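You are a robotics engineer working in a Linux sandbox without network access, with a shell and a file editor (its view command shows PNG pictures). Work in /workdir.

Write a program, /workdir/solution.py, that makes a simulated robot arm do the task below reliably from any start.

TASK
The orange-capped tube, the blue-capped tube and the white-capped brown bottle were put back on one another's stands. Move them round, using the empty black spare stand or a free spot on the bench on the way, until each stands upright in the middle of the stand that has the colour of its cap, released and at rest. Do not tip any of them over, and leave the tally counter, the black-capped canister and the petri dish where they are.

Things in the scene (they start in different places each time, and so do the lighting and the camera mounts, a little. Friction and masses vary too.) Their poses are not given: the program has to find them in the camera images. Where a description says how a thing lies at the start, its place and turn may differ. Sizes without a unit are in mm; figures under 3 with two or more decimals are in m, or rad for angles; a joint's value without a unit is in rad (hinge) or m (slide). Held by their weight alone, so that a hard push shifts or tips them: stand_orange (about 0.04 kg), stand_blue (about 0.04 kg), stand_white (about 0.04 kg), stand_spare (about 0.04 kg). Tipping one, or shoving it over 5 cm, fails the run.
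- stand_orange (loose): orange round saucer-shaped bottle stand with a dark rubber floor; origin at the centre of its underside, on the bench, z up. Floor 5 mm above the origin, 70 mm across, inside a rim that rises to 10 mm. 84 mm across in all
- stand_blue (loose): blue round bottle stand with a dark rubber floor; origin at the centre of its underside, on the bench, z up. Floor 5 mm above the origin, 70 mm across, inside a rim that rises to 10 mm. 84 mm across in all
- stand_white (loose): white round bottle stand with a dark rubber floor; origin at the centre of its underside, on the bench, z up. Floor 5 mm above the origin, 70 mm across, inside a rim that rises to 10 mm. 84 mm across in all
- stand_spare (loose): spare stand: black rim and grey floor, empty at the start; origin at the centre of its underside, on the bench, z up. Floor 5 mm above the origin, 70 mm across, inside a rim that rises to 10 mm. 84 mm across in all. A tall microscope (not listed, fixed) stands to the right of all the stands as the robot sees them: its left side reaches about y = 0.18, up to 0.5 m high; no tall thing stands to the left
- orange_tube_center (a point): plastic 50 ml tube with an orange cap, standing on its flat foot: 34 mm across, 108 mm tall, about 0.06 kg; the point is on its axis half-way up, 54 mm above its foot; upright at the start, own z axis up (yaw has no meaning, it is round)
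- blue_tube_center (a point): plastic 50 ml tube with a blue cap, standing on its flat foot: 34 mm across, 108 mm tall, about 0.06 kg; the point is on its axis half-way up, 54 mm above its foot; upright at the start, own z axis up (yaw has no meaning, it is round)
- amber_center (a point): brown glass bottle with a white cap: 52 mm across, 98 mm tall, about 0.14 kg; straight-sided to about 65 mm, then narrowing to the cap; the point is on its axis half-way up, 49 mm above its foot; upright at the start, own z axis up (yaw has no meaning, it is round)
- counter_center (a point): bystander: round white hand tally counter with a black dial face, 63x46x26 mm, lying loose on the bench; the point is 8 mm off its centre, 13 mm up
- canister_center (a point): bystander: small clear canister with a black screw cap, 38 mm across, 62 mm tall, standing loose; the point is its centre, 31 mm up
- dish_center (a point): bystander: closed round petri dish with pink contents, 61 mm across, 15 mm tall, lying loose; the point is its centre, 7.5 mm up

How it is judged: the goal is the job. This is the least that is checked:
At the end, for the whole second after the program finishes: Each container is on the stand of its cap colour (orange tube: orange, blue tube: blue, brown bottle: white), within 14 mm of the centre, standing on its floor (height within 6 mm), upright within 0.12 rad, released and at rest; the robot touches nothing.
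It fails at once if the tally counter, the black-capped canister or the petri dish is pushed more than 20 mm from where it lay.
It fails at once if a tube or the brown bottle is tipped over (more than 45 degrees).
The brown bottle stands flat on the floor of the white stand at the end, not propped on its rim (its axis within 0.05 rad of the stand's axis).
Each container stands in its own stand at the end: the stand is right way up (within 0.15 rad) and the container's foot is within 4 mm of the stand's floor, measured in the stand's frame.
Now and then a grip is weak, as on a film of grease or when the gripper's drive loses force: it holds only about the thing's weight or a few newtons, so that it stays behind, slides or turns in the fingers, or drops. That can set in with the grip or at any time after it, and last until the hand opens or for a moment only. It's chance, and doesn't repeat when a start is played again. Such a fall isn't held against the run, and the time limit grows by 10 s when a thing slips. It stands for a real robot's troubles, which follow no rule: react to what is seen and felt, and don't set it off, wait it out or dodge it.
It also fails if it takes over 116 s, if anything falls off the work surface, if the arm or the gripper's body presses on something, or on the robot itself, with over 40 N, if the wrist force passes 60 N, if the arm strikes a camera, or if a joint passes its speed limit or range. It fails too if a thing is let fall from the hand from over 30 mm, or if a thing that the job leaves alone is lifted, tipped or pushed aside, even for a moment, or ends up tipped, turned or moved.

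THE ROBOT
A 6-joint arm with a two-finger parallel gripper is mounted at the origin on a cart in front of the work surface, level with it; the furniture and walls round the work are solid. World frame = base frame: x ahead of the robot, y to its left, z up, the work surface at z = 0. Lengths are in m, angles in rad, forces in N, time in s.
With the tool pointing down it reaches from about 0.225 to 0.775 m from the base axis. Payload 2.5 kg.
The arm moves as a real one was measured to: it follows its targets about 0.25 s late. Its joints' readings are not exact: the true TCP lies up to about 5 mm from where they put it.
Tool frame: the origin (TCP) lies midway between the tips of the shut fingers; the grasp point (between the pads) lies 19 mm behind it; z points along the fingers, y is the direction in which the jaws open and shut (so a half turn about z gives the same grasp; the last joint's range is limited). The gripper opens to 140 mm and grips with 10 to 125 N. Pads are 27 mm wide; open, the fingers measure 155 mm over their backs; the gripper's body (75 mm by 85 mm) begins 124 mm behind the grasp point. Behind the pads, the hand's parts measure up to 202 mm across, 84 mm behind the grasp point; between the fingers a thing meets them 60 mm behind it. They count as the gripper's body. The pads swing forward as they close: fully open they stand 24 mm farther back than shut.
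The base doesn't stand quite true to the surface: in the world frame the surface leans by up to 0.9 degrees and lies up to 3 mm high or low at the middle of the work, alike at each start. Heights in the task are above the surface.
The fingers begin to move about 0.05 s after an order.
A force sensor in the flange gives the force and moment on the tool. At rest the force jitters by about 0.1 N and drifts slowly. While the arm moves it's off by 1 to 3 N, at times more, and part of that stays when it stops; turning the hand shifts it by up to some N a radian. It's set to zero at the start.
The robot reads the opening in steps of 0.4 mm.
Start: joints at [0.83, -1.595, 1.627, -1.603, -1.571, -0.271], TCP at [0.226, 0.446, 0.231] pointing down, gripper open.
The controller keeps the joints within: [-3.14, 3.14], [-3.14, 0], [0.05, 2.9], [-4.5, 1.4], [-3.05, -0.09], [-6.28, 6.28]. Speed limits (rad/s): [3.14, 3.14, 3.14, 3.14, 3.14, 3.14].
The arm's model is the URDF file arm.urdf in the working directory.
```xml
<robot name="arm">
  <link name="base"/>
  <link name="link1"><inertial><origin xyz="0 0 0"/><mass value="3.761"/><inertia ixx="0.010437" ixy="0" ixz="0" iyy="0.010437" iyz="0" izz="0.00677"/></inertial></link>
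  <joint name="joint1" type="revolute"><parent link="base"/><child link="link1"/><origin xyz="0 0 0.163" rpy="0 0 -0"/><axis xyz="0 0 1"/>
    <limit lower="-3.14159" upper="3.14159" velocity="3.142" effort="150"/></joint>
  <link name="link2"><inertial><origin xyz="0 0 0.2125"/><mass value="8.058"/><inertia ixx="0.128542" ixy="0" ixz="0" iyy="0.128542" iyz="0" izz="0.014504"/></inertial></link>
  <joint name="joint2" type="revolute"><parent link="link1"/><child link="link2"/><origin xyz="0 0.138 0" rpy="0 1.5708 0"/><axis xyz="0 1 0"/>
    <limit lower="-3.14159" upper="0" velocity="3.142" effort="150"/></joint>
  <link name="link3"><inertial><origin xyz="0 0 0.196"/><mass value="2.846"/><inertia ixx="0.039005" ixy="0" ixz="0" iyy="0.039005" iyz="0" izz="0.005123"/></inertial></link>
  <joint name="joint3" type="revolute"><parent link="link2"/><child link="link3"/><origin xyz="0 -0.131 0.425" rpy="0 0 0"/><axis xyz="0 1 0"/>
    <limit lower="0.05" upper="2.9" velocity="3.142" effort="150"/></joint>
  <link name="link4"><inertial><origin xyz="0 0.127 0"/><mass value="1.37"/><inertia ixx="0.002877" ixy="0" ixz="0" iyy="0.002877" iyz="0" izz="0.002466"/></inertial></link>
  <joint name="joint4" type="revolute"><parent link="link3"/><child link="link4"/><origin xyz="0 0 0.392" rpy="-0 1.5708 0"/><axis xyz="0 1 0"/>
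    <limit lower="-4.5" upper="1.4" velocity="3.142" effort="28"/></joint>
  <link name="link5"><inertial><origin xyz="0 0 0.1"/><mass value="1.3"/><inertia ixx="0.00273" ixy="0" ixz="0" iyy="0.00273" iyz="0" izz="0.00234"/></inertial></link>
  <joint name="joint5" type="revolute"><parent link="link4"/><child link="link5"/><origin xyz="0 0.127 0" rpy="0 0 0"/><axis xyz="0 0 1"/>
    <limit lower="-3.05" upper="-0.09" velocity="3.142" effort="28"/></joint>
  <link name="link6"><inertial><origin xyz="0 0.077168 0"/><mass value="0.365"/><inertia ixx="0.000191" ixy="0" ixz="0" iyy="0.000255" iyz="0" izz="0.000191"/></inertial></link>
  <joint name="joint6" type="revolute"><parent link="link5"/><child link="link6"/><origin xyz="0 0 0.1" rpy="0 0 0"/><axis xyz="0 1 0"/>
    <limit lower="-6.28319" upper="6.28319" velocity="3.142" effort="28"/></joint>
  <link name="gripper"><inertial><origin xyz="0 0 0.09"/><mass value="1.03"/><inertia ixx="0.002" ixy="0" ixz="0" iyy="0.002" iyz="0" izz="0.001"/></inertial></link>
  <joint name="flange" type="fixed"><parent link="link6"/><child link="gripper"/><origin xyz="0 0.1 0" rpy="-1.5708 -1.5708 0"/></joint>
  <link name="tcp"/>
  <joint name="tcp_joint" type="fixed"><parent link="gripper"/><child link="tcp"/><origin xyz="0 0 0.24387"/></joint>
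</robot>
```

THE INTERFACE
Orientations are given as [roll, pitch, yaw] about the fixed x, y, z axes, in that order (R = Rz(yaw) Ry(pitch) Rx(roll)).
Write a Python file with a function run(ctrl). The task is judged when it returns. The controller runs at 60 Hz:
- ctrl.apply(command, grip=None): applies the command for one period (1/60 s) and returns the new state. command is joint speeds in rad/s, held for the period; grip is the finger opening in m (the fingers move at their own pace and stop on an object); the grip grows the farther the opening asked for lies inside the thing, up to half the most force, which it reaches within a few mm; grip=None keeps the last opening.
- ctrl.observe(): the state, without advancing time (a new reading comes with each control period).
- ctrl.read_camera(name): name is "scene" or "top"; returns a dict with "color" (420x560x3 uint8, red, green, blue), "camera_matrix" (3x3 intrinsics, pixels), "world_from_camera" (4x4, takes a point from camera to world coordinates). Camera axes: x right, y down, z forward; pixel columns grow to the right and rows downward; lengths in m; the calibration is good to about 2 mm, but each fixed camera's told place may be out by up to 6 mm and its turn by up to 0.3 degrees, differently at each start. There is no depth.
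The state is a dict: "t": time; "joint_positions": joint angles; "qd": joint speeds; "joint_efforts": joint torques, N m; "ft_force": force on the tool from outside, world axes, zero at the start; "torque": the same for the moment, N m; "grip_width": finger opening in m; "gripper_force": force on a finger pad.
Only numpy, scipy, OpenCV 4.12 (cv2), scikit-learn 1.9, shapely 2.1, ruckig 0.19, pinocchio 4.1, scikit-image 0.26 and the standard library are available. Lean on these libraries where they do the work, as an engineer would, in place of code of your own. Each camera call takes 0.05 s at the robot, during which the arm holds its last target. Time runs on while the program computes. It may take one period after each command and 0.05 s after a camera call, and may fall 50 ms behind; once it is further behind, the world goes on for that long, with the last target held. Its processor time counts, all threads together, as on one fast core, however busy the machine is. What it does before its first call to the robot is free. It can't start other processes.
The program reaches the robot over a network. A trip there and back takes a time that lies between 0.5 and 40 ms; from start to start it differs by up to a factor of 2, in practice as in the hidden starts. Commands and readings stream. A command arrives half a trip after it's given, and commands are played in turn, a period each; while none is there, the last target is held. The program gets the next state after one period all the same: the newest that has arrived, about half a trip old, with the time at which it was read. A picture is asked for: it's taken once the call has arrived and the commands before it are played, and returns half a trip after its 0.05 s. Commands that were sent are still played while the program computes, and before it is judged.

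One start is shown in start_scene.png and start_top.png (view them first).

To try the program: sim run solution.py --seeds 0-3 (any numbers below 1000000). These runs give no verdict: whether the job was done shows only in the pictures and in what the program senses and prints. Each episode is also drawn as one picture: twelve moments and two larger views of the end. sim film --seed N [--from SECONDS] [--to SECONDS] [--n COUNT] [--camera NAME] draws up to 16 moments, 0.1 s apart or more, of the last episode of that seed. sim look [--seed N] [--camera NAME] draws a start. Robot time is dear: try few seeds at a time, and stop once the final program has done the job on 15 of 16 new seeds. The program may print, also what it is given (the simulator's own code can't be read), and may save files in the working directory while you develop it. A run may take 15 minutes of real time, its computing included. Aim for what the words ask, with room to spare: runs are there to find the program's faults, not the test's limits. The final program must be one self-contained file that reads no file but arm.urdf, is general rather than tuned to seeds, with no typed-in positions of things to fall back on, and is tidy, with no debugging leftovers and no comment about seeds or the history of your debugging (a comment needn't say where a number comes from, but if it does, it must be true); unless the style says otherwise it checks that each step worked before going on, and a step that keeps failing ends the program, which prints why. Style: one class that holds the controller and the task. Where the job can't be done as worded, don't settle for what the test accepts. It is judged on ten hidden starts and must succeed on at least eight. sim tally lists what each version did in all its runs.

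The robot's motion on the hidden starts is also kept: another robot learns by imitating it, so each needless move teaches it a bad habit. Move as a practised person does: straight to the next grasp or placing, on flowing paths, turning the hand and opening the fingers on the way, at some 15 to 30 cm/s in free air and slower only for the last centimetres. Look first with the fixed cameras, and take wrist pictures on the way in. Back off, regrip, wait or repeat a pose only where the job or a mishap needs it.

View /workdir/start_scene.png

View /workdir/start_top.png

```bash
cd /workdir; ls -la; sim --help; cat arm.urdf | head -5; nproc; which python python3
```

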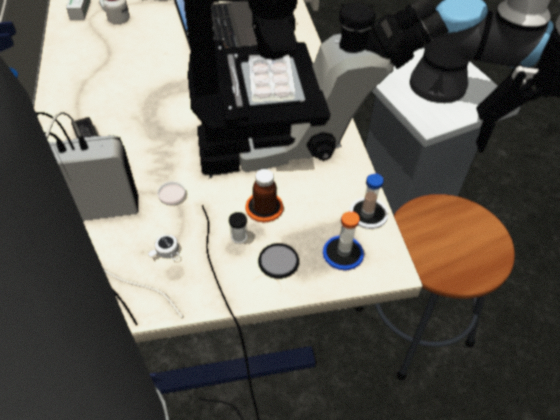

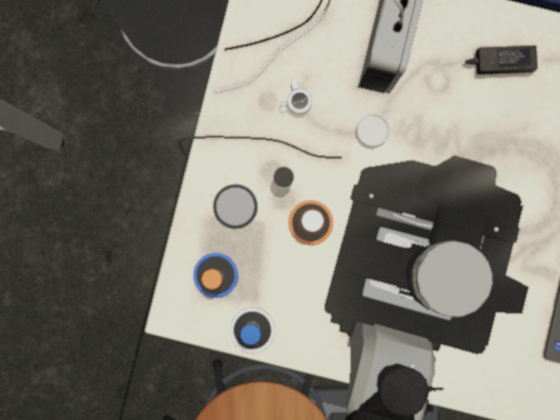

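```text
total 692
drwxr-xr-x  3 agent agent   4096 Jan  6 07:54 .
drwxr-xr-x 23 root  root    4096 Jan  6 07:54 ..
-rw-r--r--  1 agent agent   2854 Jan  1  1970 arm.urdf
drwxr-xr-x  2 agent agent   4096 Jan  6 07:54 pics
-rw-r--r--  1 agent agent 369877 Jan  1  1970 start_scene.png
-rw-r--r--  1 agent agent 315533 Jan  1  1970 start_top.png
usage: sim [-h] {run,look,film,tally} ...

positional arguments:
  {run,look,film,tally}

options:
  -h, --help            show this help message and exit
<robot name="arm">
  <link name="base"/>
  <link name="link1"><inertial><origin xyz="0 0 0"/><mass value="3.761"/><inertia ixx="0.010437" ixy="0" ixz="0" iyy="0.010437" iyz="0" izz="0.00677"/></inertial></link>
  <joint name="joint1" type="revolute"><parent link="base"/><child link="link1"/><origin xyz="0 0 0.163" rpy="0 0 -0"/><axis xyz="0 0 1"/>
    <limit lower="-3.14159" upper="3.14159" velocity="3.142" effort="150"/></joint>
4
/bin/python
/bin/python3
```

```bash
cd /workdir; for c in run look film tally; do sim $c --help; done; ls pics; for s in 1 2 3; do sim look --seed $s; done; ls pics
```

```text
usage: sim run [-h] [--seeds SEEDS] [--film] program

positional arguments:
  program

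options:
  -h, --help     show this help message and exit
  --seeds SEEDS
  --film
usage: sim look [-h] [--seed SEED] [--camera CAMERA]

options:
  -h, --help       show this help message and exit
  --seed SEED
  --camera CAMERA
usage: sim film [-h] [--seed SEED] [--from START] [--to STOP] [--n N]
                [--camera CAMERA]

options:
  -h, --help       show this help message and exit
  --seed SEED
  --from START
  --to STOP
  --n N
  --camera CAMERA
usage: sim tally [-h] [program]

positional arguments:
  program

options:
  -h, --help  show this help message and exit
picture: /workdir/pics/look_1.png
picture: /workdir/pics/look_2.png
picture: /workdir/pics/look_3.png
look_1.png
look_2.png
look_3.png
```

```bash
cd /workdir; mkdir -p data; cat > cap.py <<'E'
import numpy as np, pickle, time, os
def run(ctrl):
    s=ctrl.observe()
    d={n:[ctrl.read_camera(n) for _ in range(2)] for n in ("scene","top")}
    d['s']=s
    k=len(os.listdir('/workdir/data'))
    pickle.dump(d,open('/workdir/data/c%d_%d.pkl'%(k,int(d['top'][0]['color'].sum())),'wb'))
    np.set_printoptions(precision=4,suppress=True)
    print(k,s)
    for n in ("scene","top"): print(d[n][0]['camera_matrix'],d[n][0]['world_from_camera'],d[n][0].keys())
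E
time sim run cap.py --seeds 0-1; ls data pics
```

View /workdir/pics/look_1.png

```text
seed 0: ran (1.51 s)
  peaks (forces smoothed over 0.04 s; joint_speed as a share of its limit): {'wrist_N': 0.03, 'joint_speed': 0.0}
  printed:
    1 {'t': 0.0, 'joint_positions': array([ 0.8297, -1.5945,  1.6272, -1.6035, -1.5708, -0.2713]), 'qd': array([ 0.0006, -0.0003, -0.001 , -0.0003, -0.0014, -0.0001]), 'joint_efforts': array([  0.0576, -22.791 , -23.6711,  -2.6342,  -0.0144,   0.0082]), 'ft_force': array([0., 0., 0.]), 'torque': array([-0.0001, -0.001 ,  0.0006]), 'gripper_force': 0.0, 'grip_width': 0.140068}
    [[534.1826   0.     276.4527]
     [  0.     534.1826 212.1212]
     [  0.       0.       1.    ]] [[-0.8688  0.3902 -0.3048  0.9176]
     [ 0.495   0.6716 -0.5513  0.8272]
     [-0.0104 -0.6299 -0.7766  0.8898]
     [ 0.      0.      0.      1.    ]] dict_keys(['color', 'camera_matrix', 'world_from_camera'])
    [[747.4749   0.     274.5776]
     [  0.     747.4749 212.5887]
     [  0.       0.       1.    ]] [[ 0.0027 -0.9987  0.0513  0.5597]
     [-1.     -0.0025  0.0047  0.2647]
     [-0.0046 -0.0514 -0.9987  1.3809]
     [ 0.      0.      0.      1.    ]] dict_keys(['color', 'camera_matrix', 'world_from_camera'])
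seed 1: ran (1.5 s)
  peaks (forces smoothed over 0.04 s; joint_speed as a share of its limit): {'wrist_N': 0.03, 'joint_speed': 0.0}
  printed:
    0 {'t': 0.0, 'joint_positions': array([ 0.8297, -1.5945,  1.6272, -1.6035, -1.5708, -0.2713]), 'qd': array([-0.0003,  0.0003, -0.0009,  0.0001,  0.0009,  0.0009]), 'joint_efforts': array([  0.0621, -22.8179, -23.6609,  -2.6312,   0.0083,   0.0191]), 'ft_force': array([0., 0., 0.]), 'torque': array([0.0111, 0.0074, 0.0042]), 'gripper_force': 0.0, 'grip_width': 0.140068}
    [[534.1826   0.     276.4527]
     [  0.     534.1826 212.1212]
     [  0.       0.       1.    ]] [[-0.8919  0.3577 -0.2767  0.9338]
     [ 0.4523  0.7055 -0.5456  0.8456]
     [ 0.     -0.6117 -0.7911  0.8927]
     [ 0.      0.      0.      1.    ]] dict_keys(['color', 'camera_matrix', 'world_from_camera'])
    [[747.4749   0.     274.5776]
     [  0.     747.4749 212.5887]
     [  0.       0.       1.    ]] [[-0.0193 -0.9995  0.0268  0.5595]
     [-0.9998  0.0193 -0.0005  0.254 ]
     [-0.     -0.0268 -0.9996  1.3763]
     [ 0.      0.      0.      1.    ]] dict_keys(['color', 'camera_matrix', 'world_from_camera'])
2 run
data:
c0_87751170.pkl
c1_87401511.pkl

pics:
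look_1.png
look_2.png
look_3.png

real	0m3.695s
user	0m0.025s
sys	0m0.004s
```

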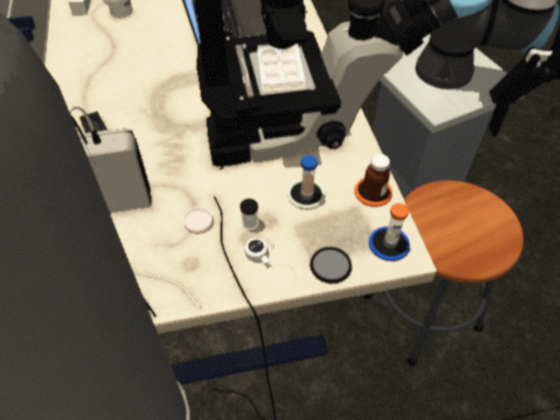

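```bash
cd /workdir; rm data/*; cat > cap.py <<'E'
import numpy as np, pickle
def run(ctrl):
    d={n:[ctrl.read_camera(n) for _ in range(2)] for n in ("scene","top")}
    k=int(d['top'][0]['color'].sum())
    pickle.dump(d,open('/workdir/data/c%d.pkl'%k,'wb'))
    print('KEY',k)
E
sim run cap.py --seeds 0-23 > cap.log; python - <<'E'
import re,os
t=open('cap.log').read()
for s,k in re.findall(r'seed (\d+):.*?KEY (\d+)',t,re.S): os.rename(f'data/c{k}.pkl',f'data/s{s}.pkl')
import pickle,cv2,numpy as np
for cam,sl in (('top',np.s_[120:400,100:400]),('scene',np.s_[100:330,170:470])):
  for part in range(2):
    ims=[pickle.load(open(f'data/s{s}.pkl','rb'))[cam][0]['color'][sl] for s in range(12*part,12*part+12)]
    im=np.vstack([np.hstack(ims[i*4:i*4+4]) for i in range(3)])
    cv2.imwrite(f'pics/m_{cam}{part}.png',cv2.resize(im[...,::-1],None,fx=1.5,fy=1.5,interpolation=cv2.INTER_CUBIC))
E
```

View /workdir/pics/m_top0.png

View /workdir/pics/m_scene0.png

View /workdir/pics/m_top1.png

View /workdir/pics/m_scene1.png

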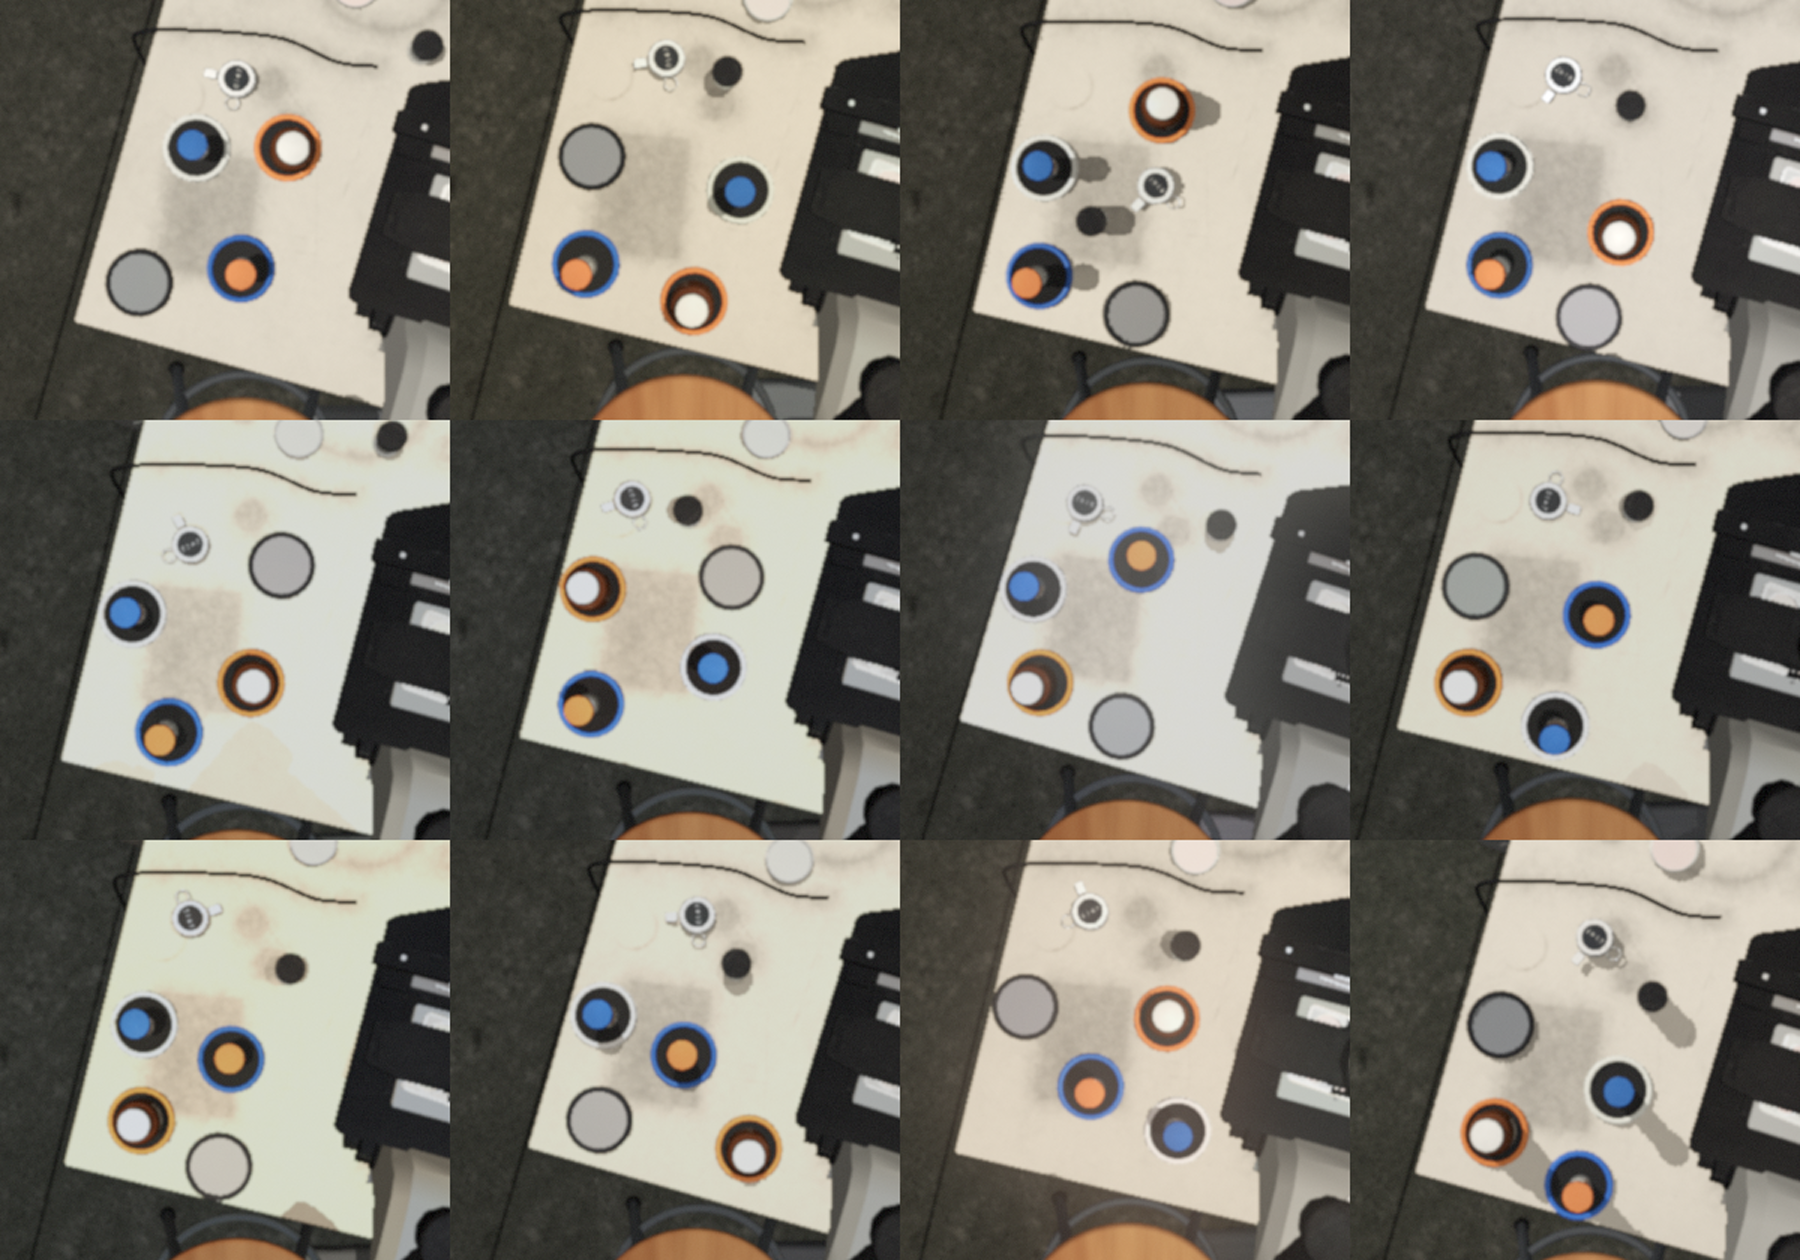

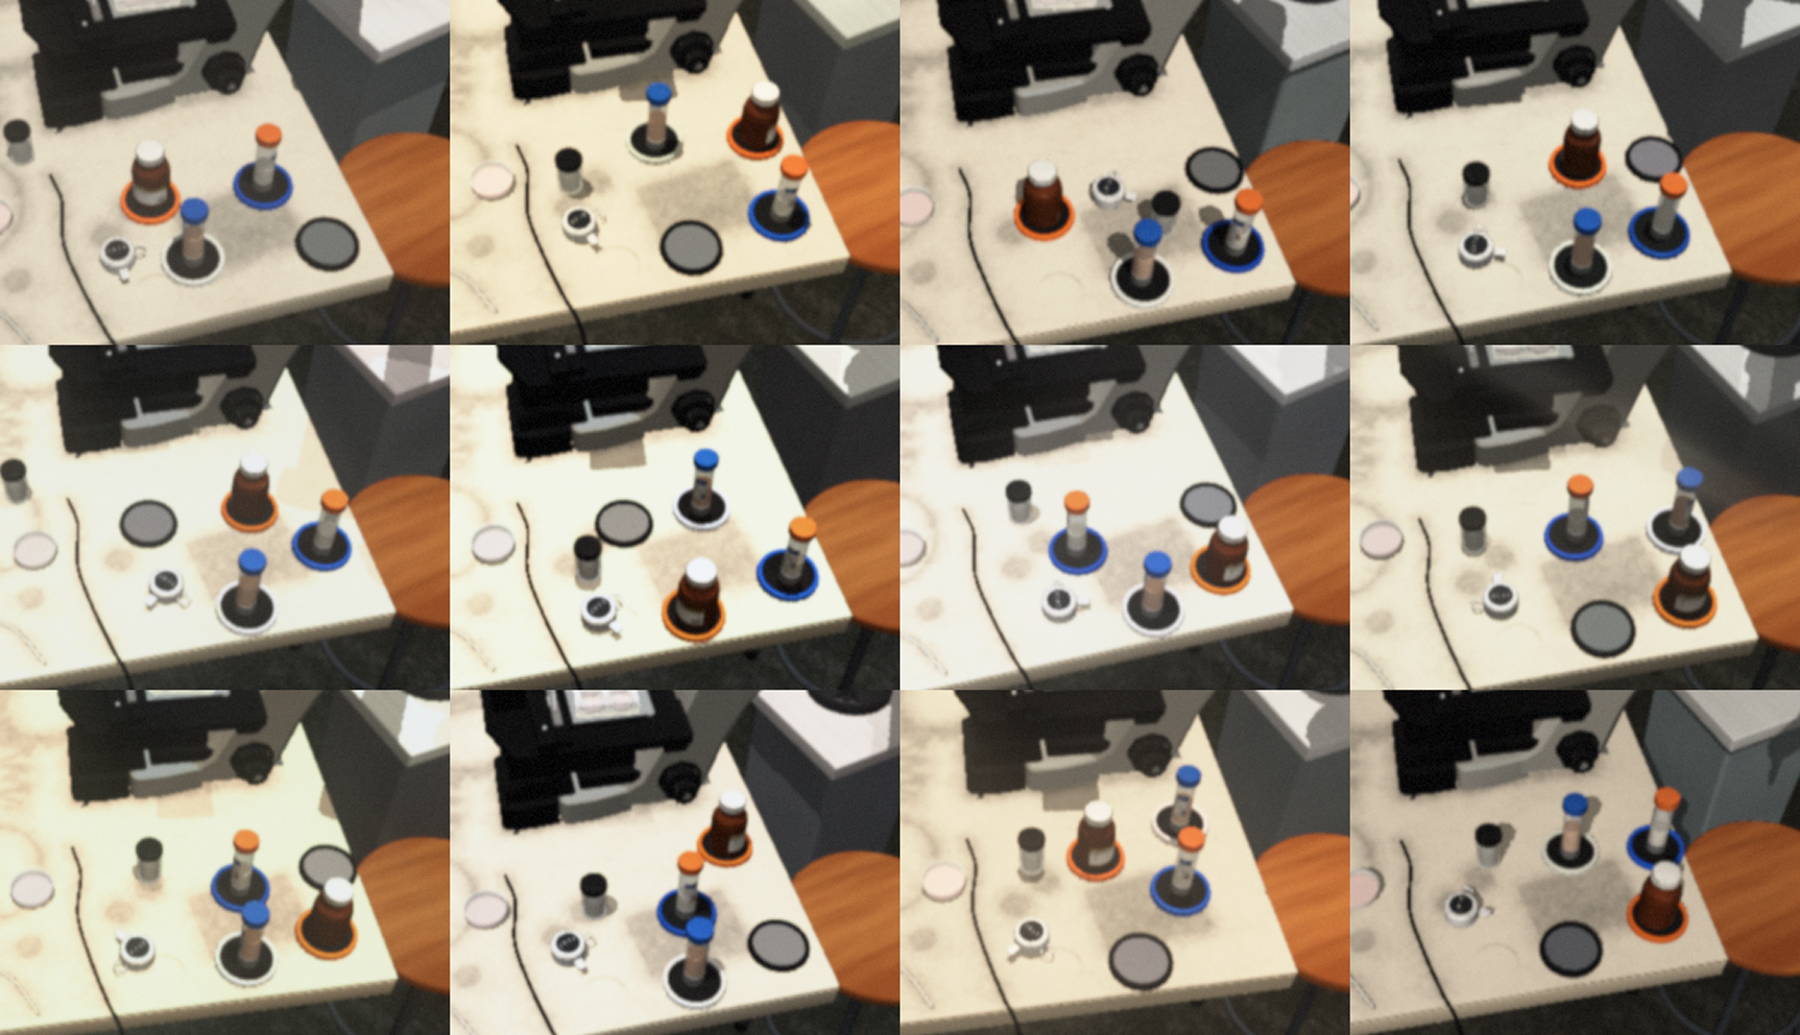

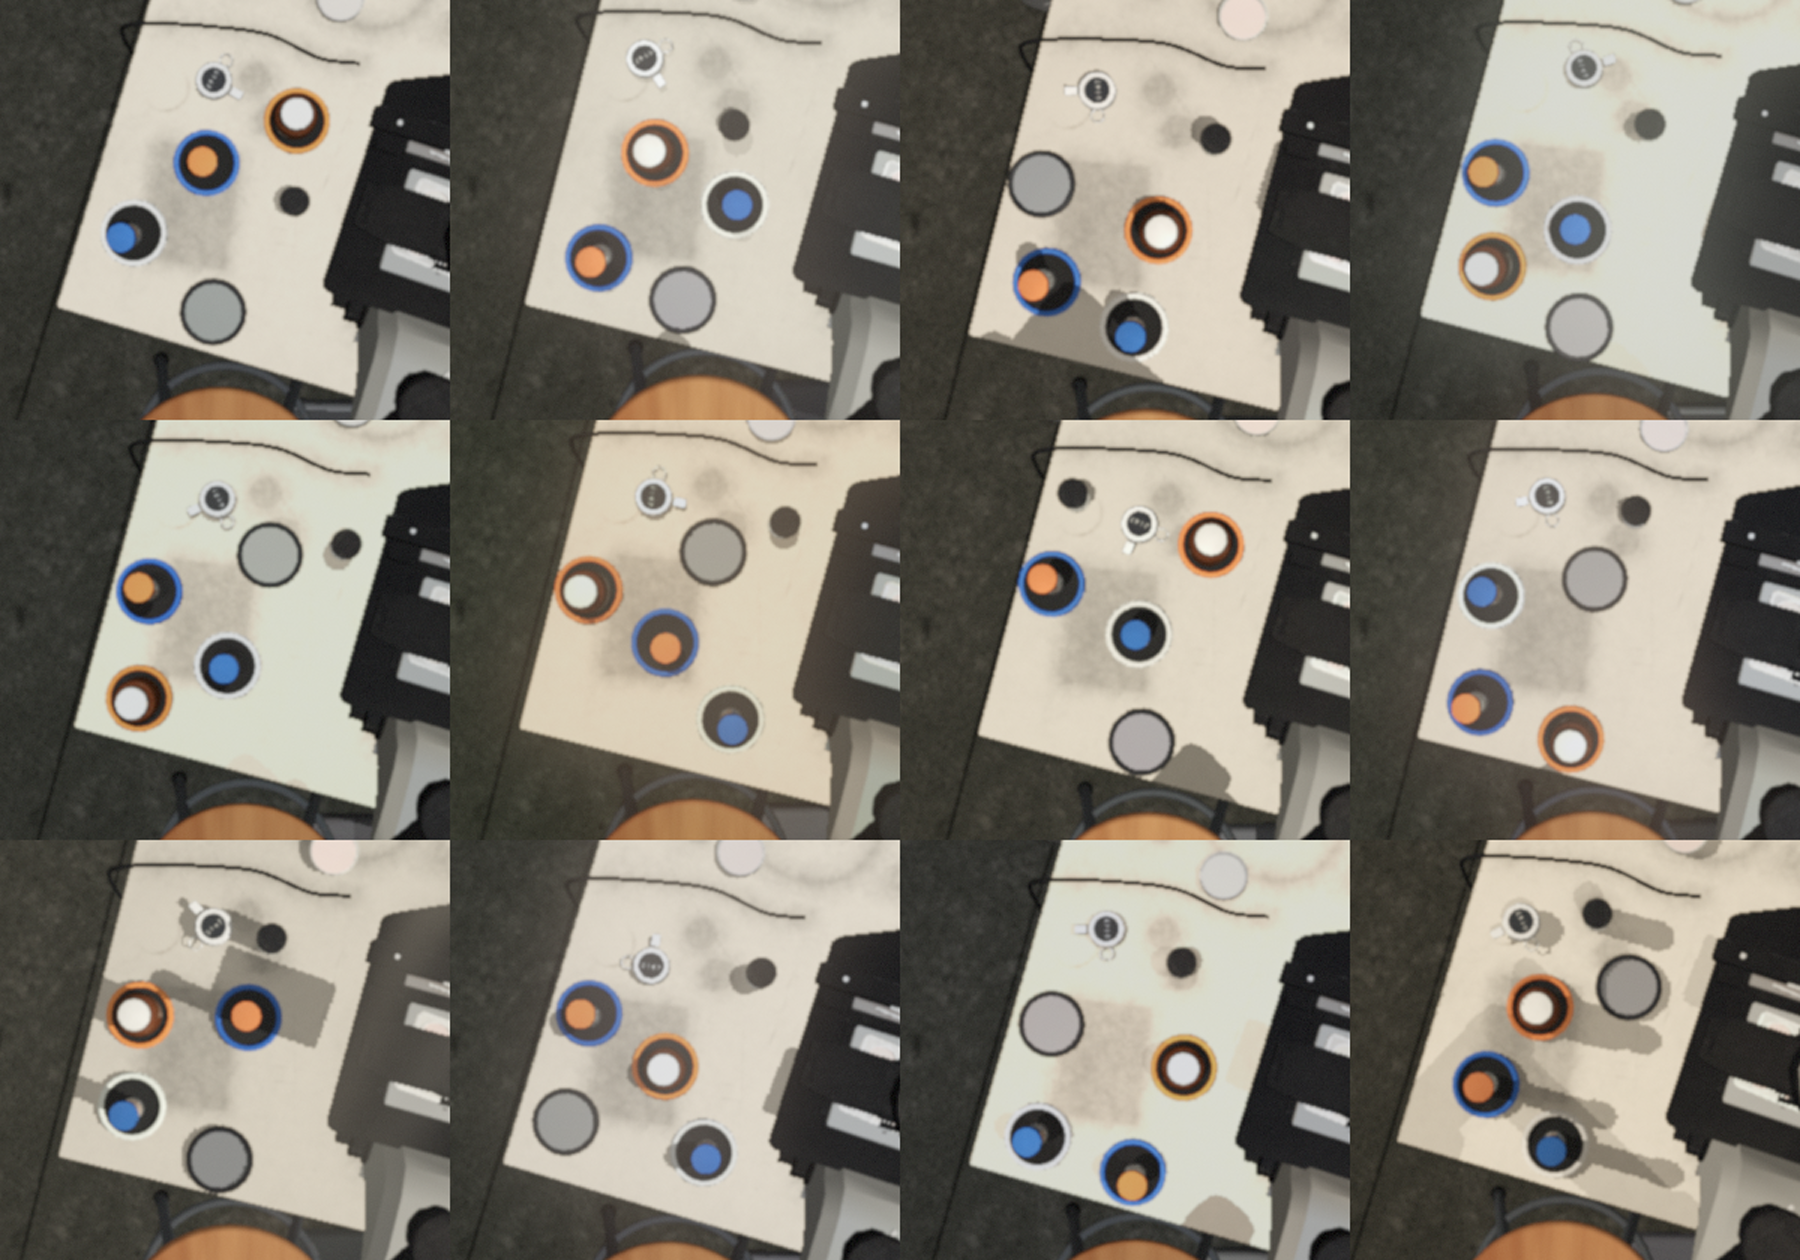

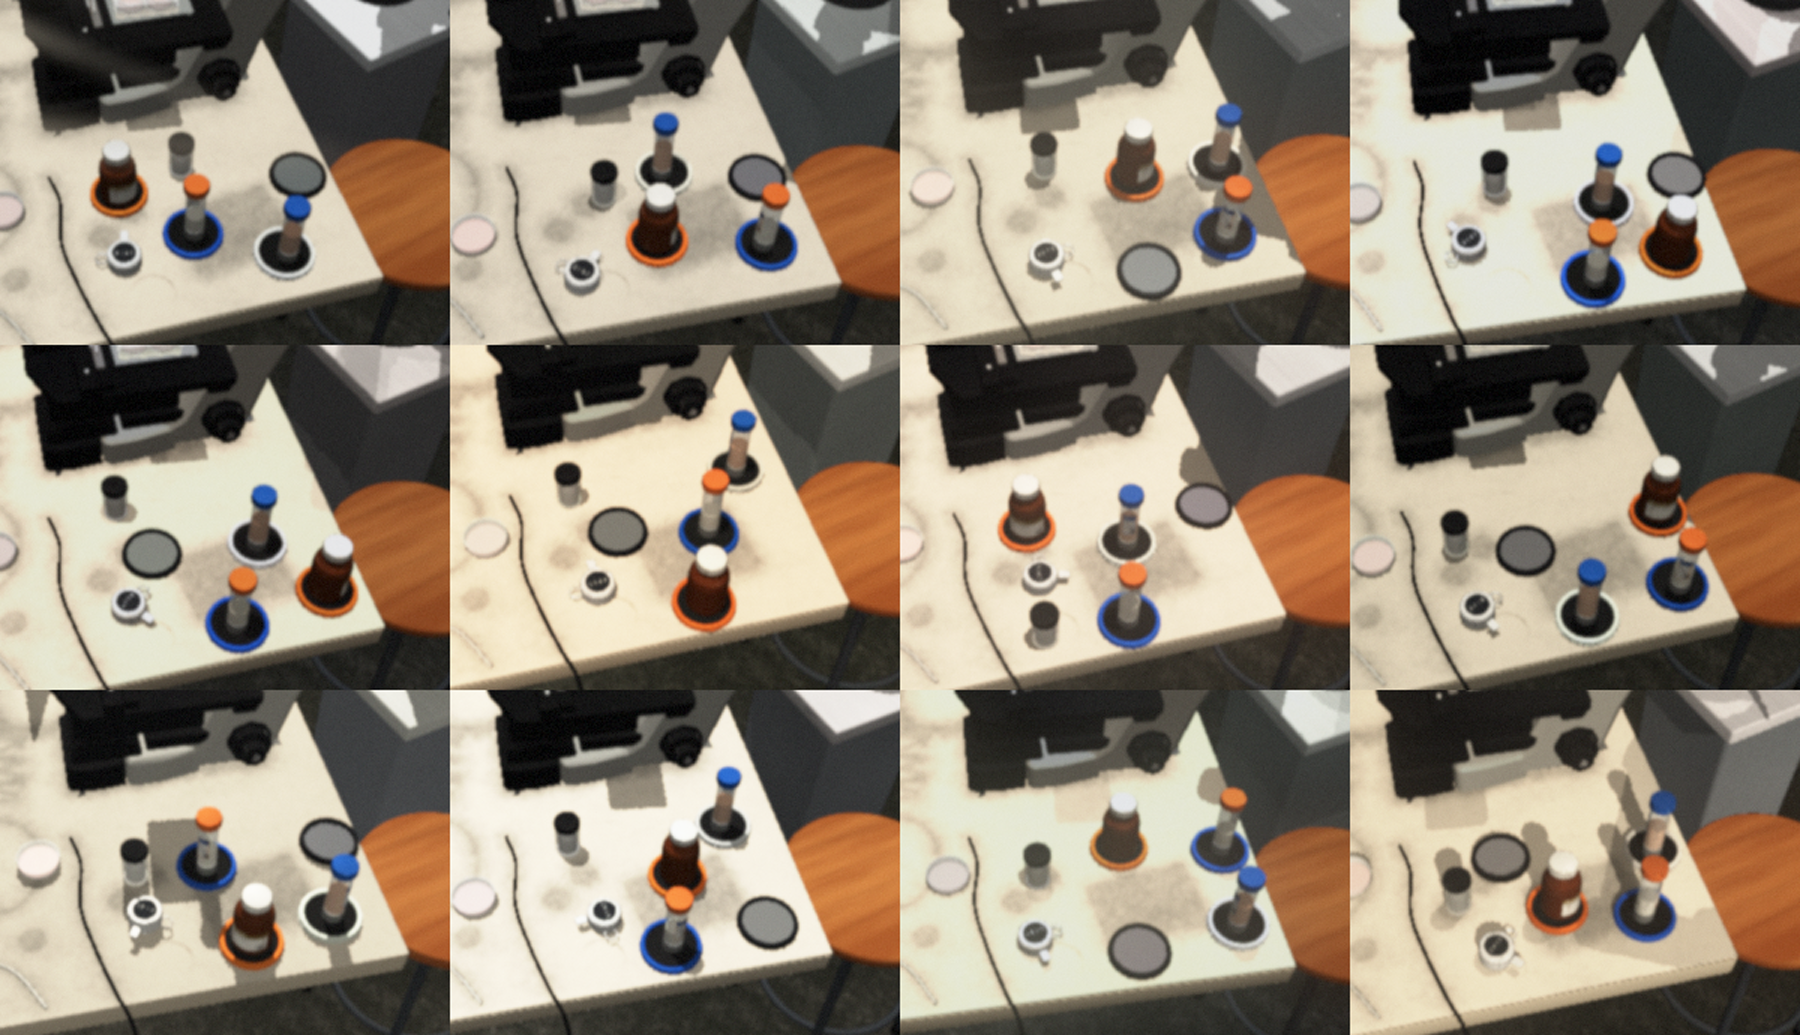

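```bash
cd /workdir; python - <<'E'
import pickle,cv2,numpy as np
d=pickle.load(open('data/s1.pkl','rb'))
a=cv2.resize(d['top'][0]['color'][190:360,130:330],None,fx=5,fy=5,interpolation=cv2.INTER_CUBIC)
b=cv2.resize(d['scene'][0]['color'][130:300,230:430],None,fx=5,fy=5,interpolation=cv2.INTER_CUBIC)
cv2.imwrite('pics/z.png',np.hstack([a,b])[...,::-1])
o=[]
for c in ('top','scene'):
    im=d[c][0]['color'].astype(float)/255
    im=(im**0.55*255).astype(np.uint8)
    im=im[120:420,280:560] if c=='top' else im[0:300,180:460]
    o.append(cv2.resize(im,None,fx=3,fy=3,interpolation=cv2.INTER_CUBIC))
cv2.imwrite('pics/z2.png',np.hstack(o)[...,::-1])
print(np.std(d['top'][0]['color'].astype(float)-d['top'][1]['color']))
E
```

View /workdir/pics/z.png

View /workdir/pics/z2.png

```text
1.780076687550052
```

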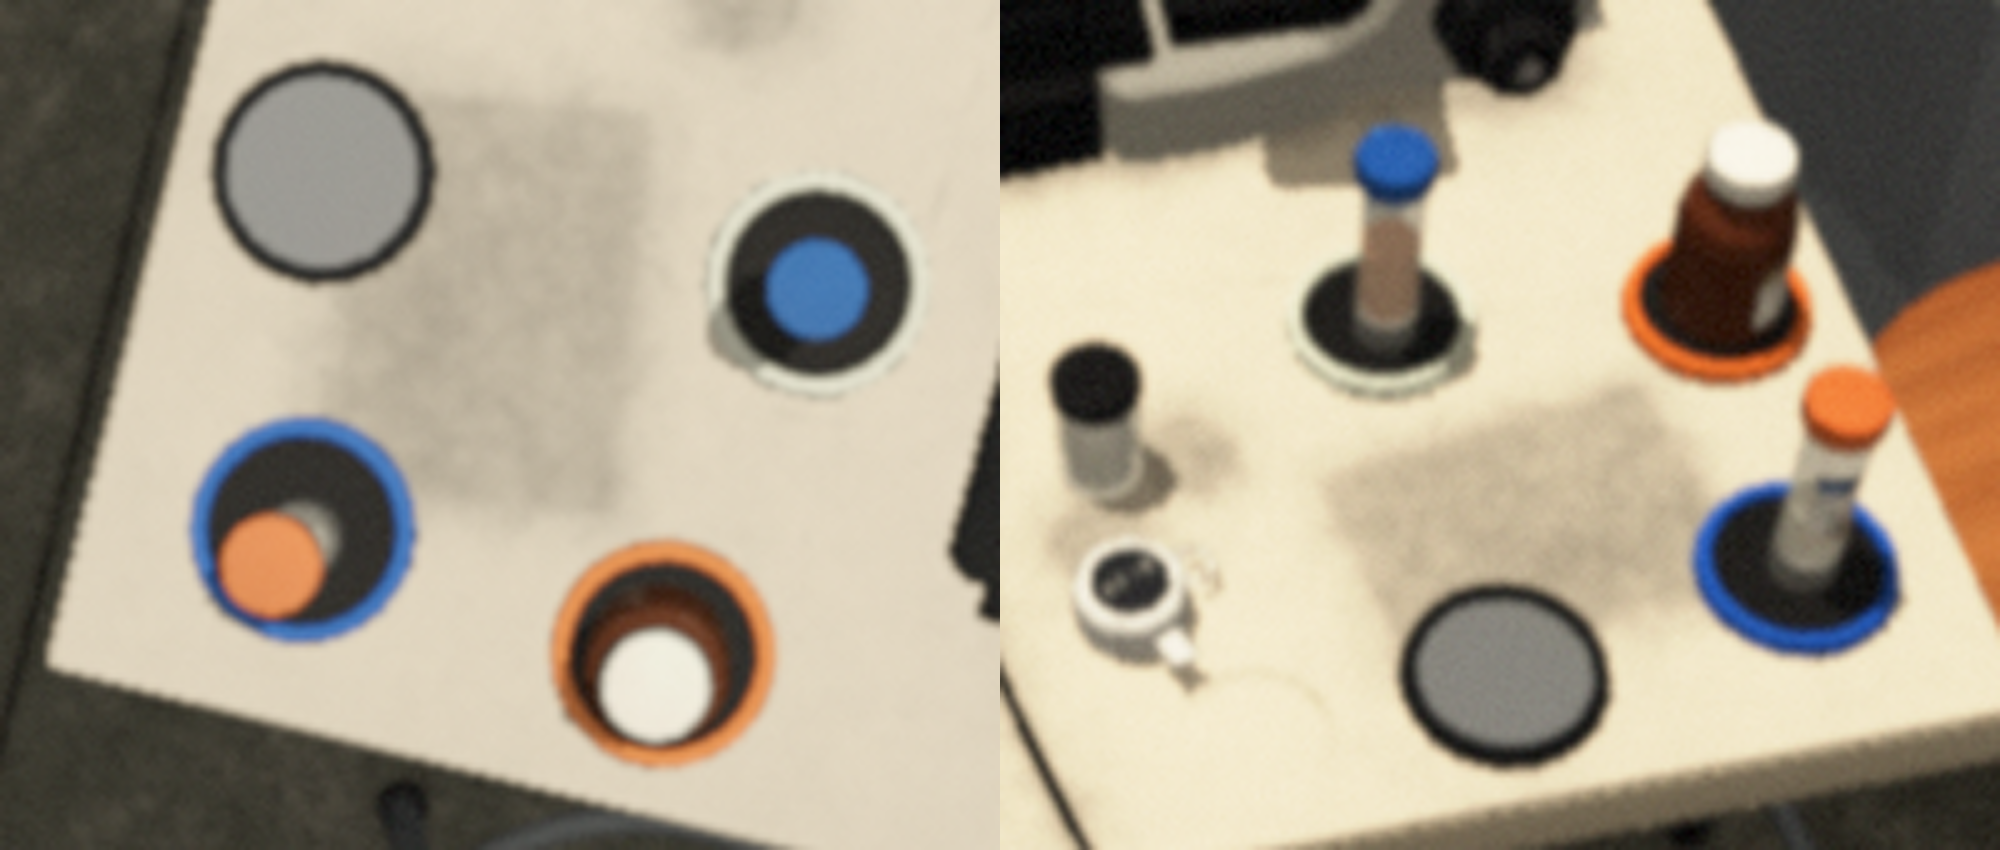

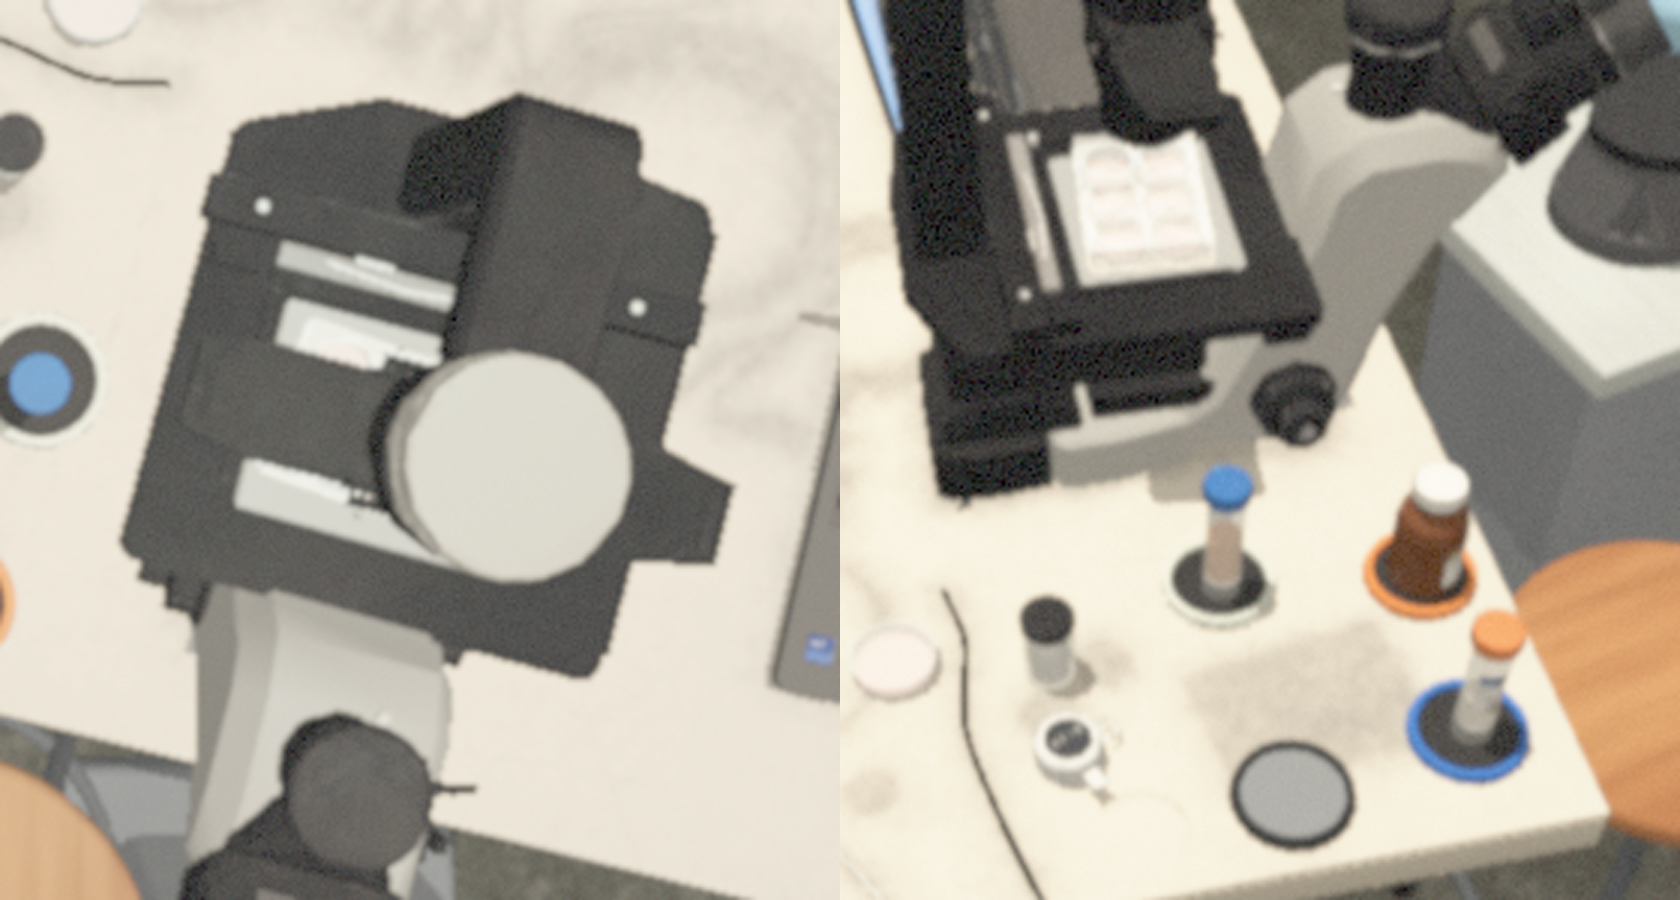

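```bash
cd /workdir; cat > tri.py <<'E'
import pickle,numpy as np,cv2,pinocchio as pin
np.set_printoptions(precision=3,suppress=True)
d=pickle.load(open('data/s1.pkl','rb'))
def ray(c,uv):
    T=d[c][0]['world_from_camera'];K=d[c][0]['camera_matrix']
    v=T[:3,:3]@np.linalg.solve(K,[*uv,1]);return T[:3,3],v/np.linalg.norm(v)
def tri(t,s):
    o1,v1=ray('top',(280+t[0]/3,120+t[1]/3));o2,v2=ray('scene',(180+(s[0]-840)/3,s[1]/3))
    a=np.linalg.lstsq(np.c_[v1,-v2],o2-o1,rcond=None)[0]
    return (o1+a[0]*v1+o2+a[1]*v2)/2,np.linalg.norm(o1+a[0]*v1-o2-a[1]*v2)
print('screw',tri((263,206),(1024,294)),tri((637,307),(984,115)))
print('corner',tri((123,542),(1322,305)))
print('white dot',tri((382,718),(1337,87)))
print('shoulder',tri((188,860),(1505,160)))
print('cap',tri((40,383),(1228,485)))
for uv in [(355,795),(185,890),(230,830),(515,465),(515,100)]:
  o,v=ray('top',(280+uv[0]/3,120+uv[1]/3))
  print(uv,[o+v*(z-o[2])/v[2] for z in (.3,.4,.5)])
im=d['scene'][0]['color'][0:170,300:560]/255.
cv2.imwrite('pics/z.png',cv2.resize((im**.5*255).astype(np.uint8),None,fx=5,fy=5,interpolation=cv2.INTER_CUBIC)[...,::-1])
E
python tri.py; sim look --seed 1 --camera foo; sim film --seed 1 --camera foo
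```

View /workdir/pics/z.png

```text
screw (array([0.629, 0.106, 0.218]), np.float64(0.009193449880495844)) (array([ 0.573, -0.087,  0.214]), np.float64(0.008486980297860122))
corner (array([0.453, 0.182, 0.199]), np.float64(0.005285267580953932))
white dot (array([0.372, 0.058, 0.263]), np.float64(0.009408356139864703))
shoulder (array([0.298, 0.154, 0.242]), np.float64(0.007478573396759455))
cap (array([0.537, 0.22 , 0.105]), np.float64(0.00933597385216489))
(355, 795) [array([0.338, 0.081, 0.3  ]), array([0.359, 0.097, 0.4  ]), array([0.379, 0.113, 0.5  ])]
(185, 890) [array([0.295, 0.163, 0.3  ]), array([0.319, 0.172, 0.4  ]), array([0.344, 0.18 , 0.5  ])]
(230, 830) [array([0.323, 0.141, 0.3  ]), array([0.345, 0.152, 0.4  ]), array([0.367, 0.162, 0.5  ])]
(515, 465) [array([0.494, 0.001, 0.3  ]), array([0.5  , 0.024, 0.4  ]), array([0.506, 0.048, 0.5  ])]
(515, 100) [array([ 0.669, -0.004,  0.3  ]), array([0.659, 0.02 , 0.4  ]), array([0.649, 0.044, 0.5  ])]
refused: cameras: scene, top
refused: cameras: scene, top
```

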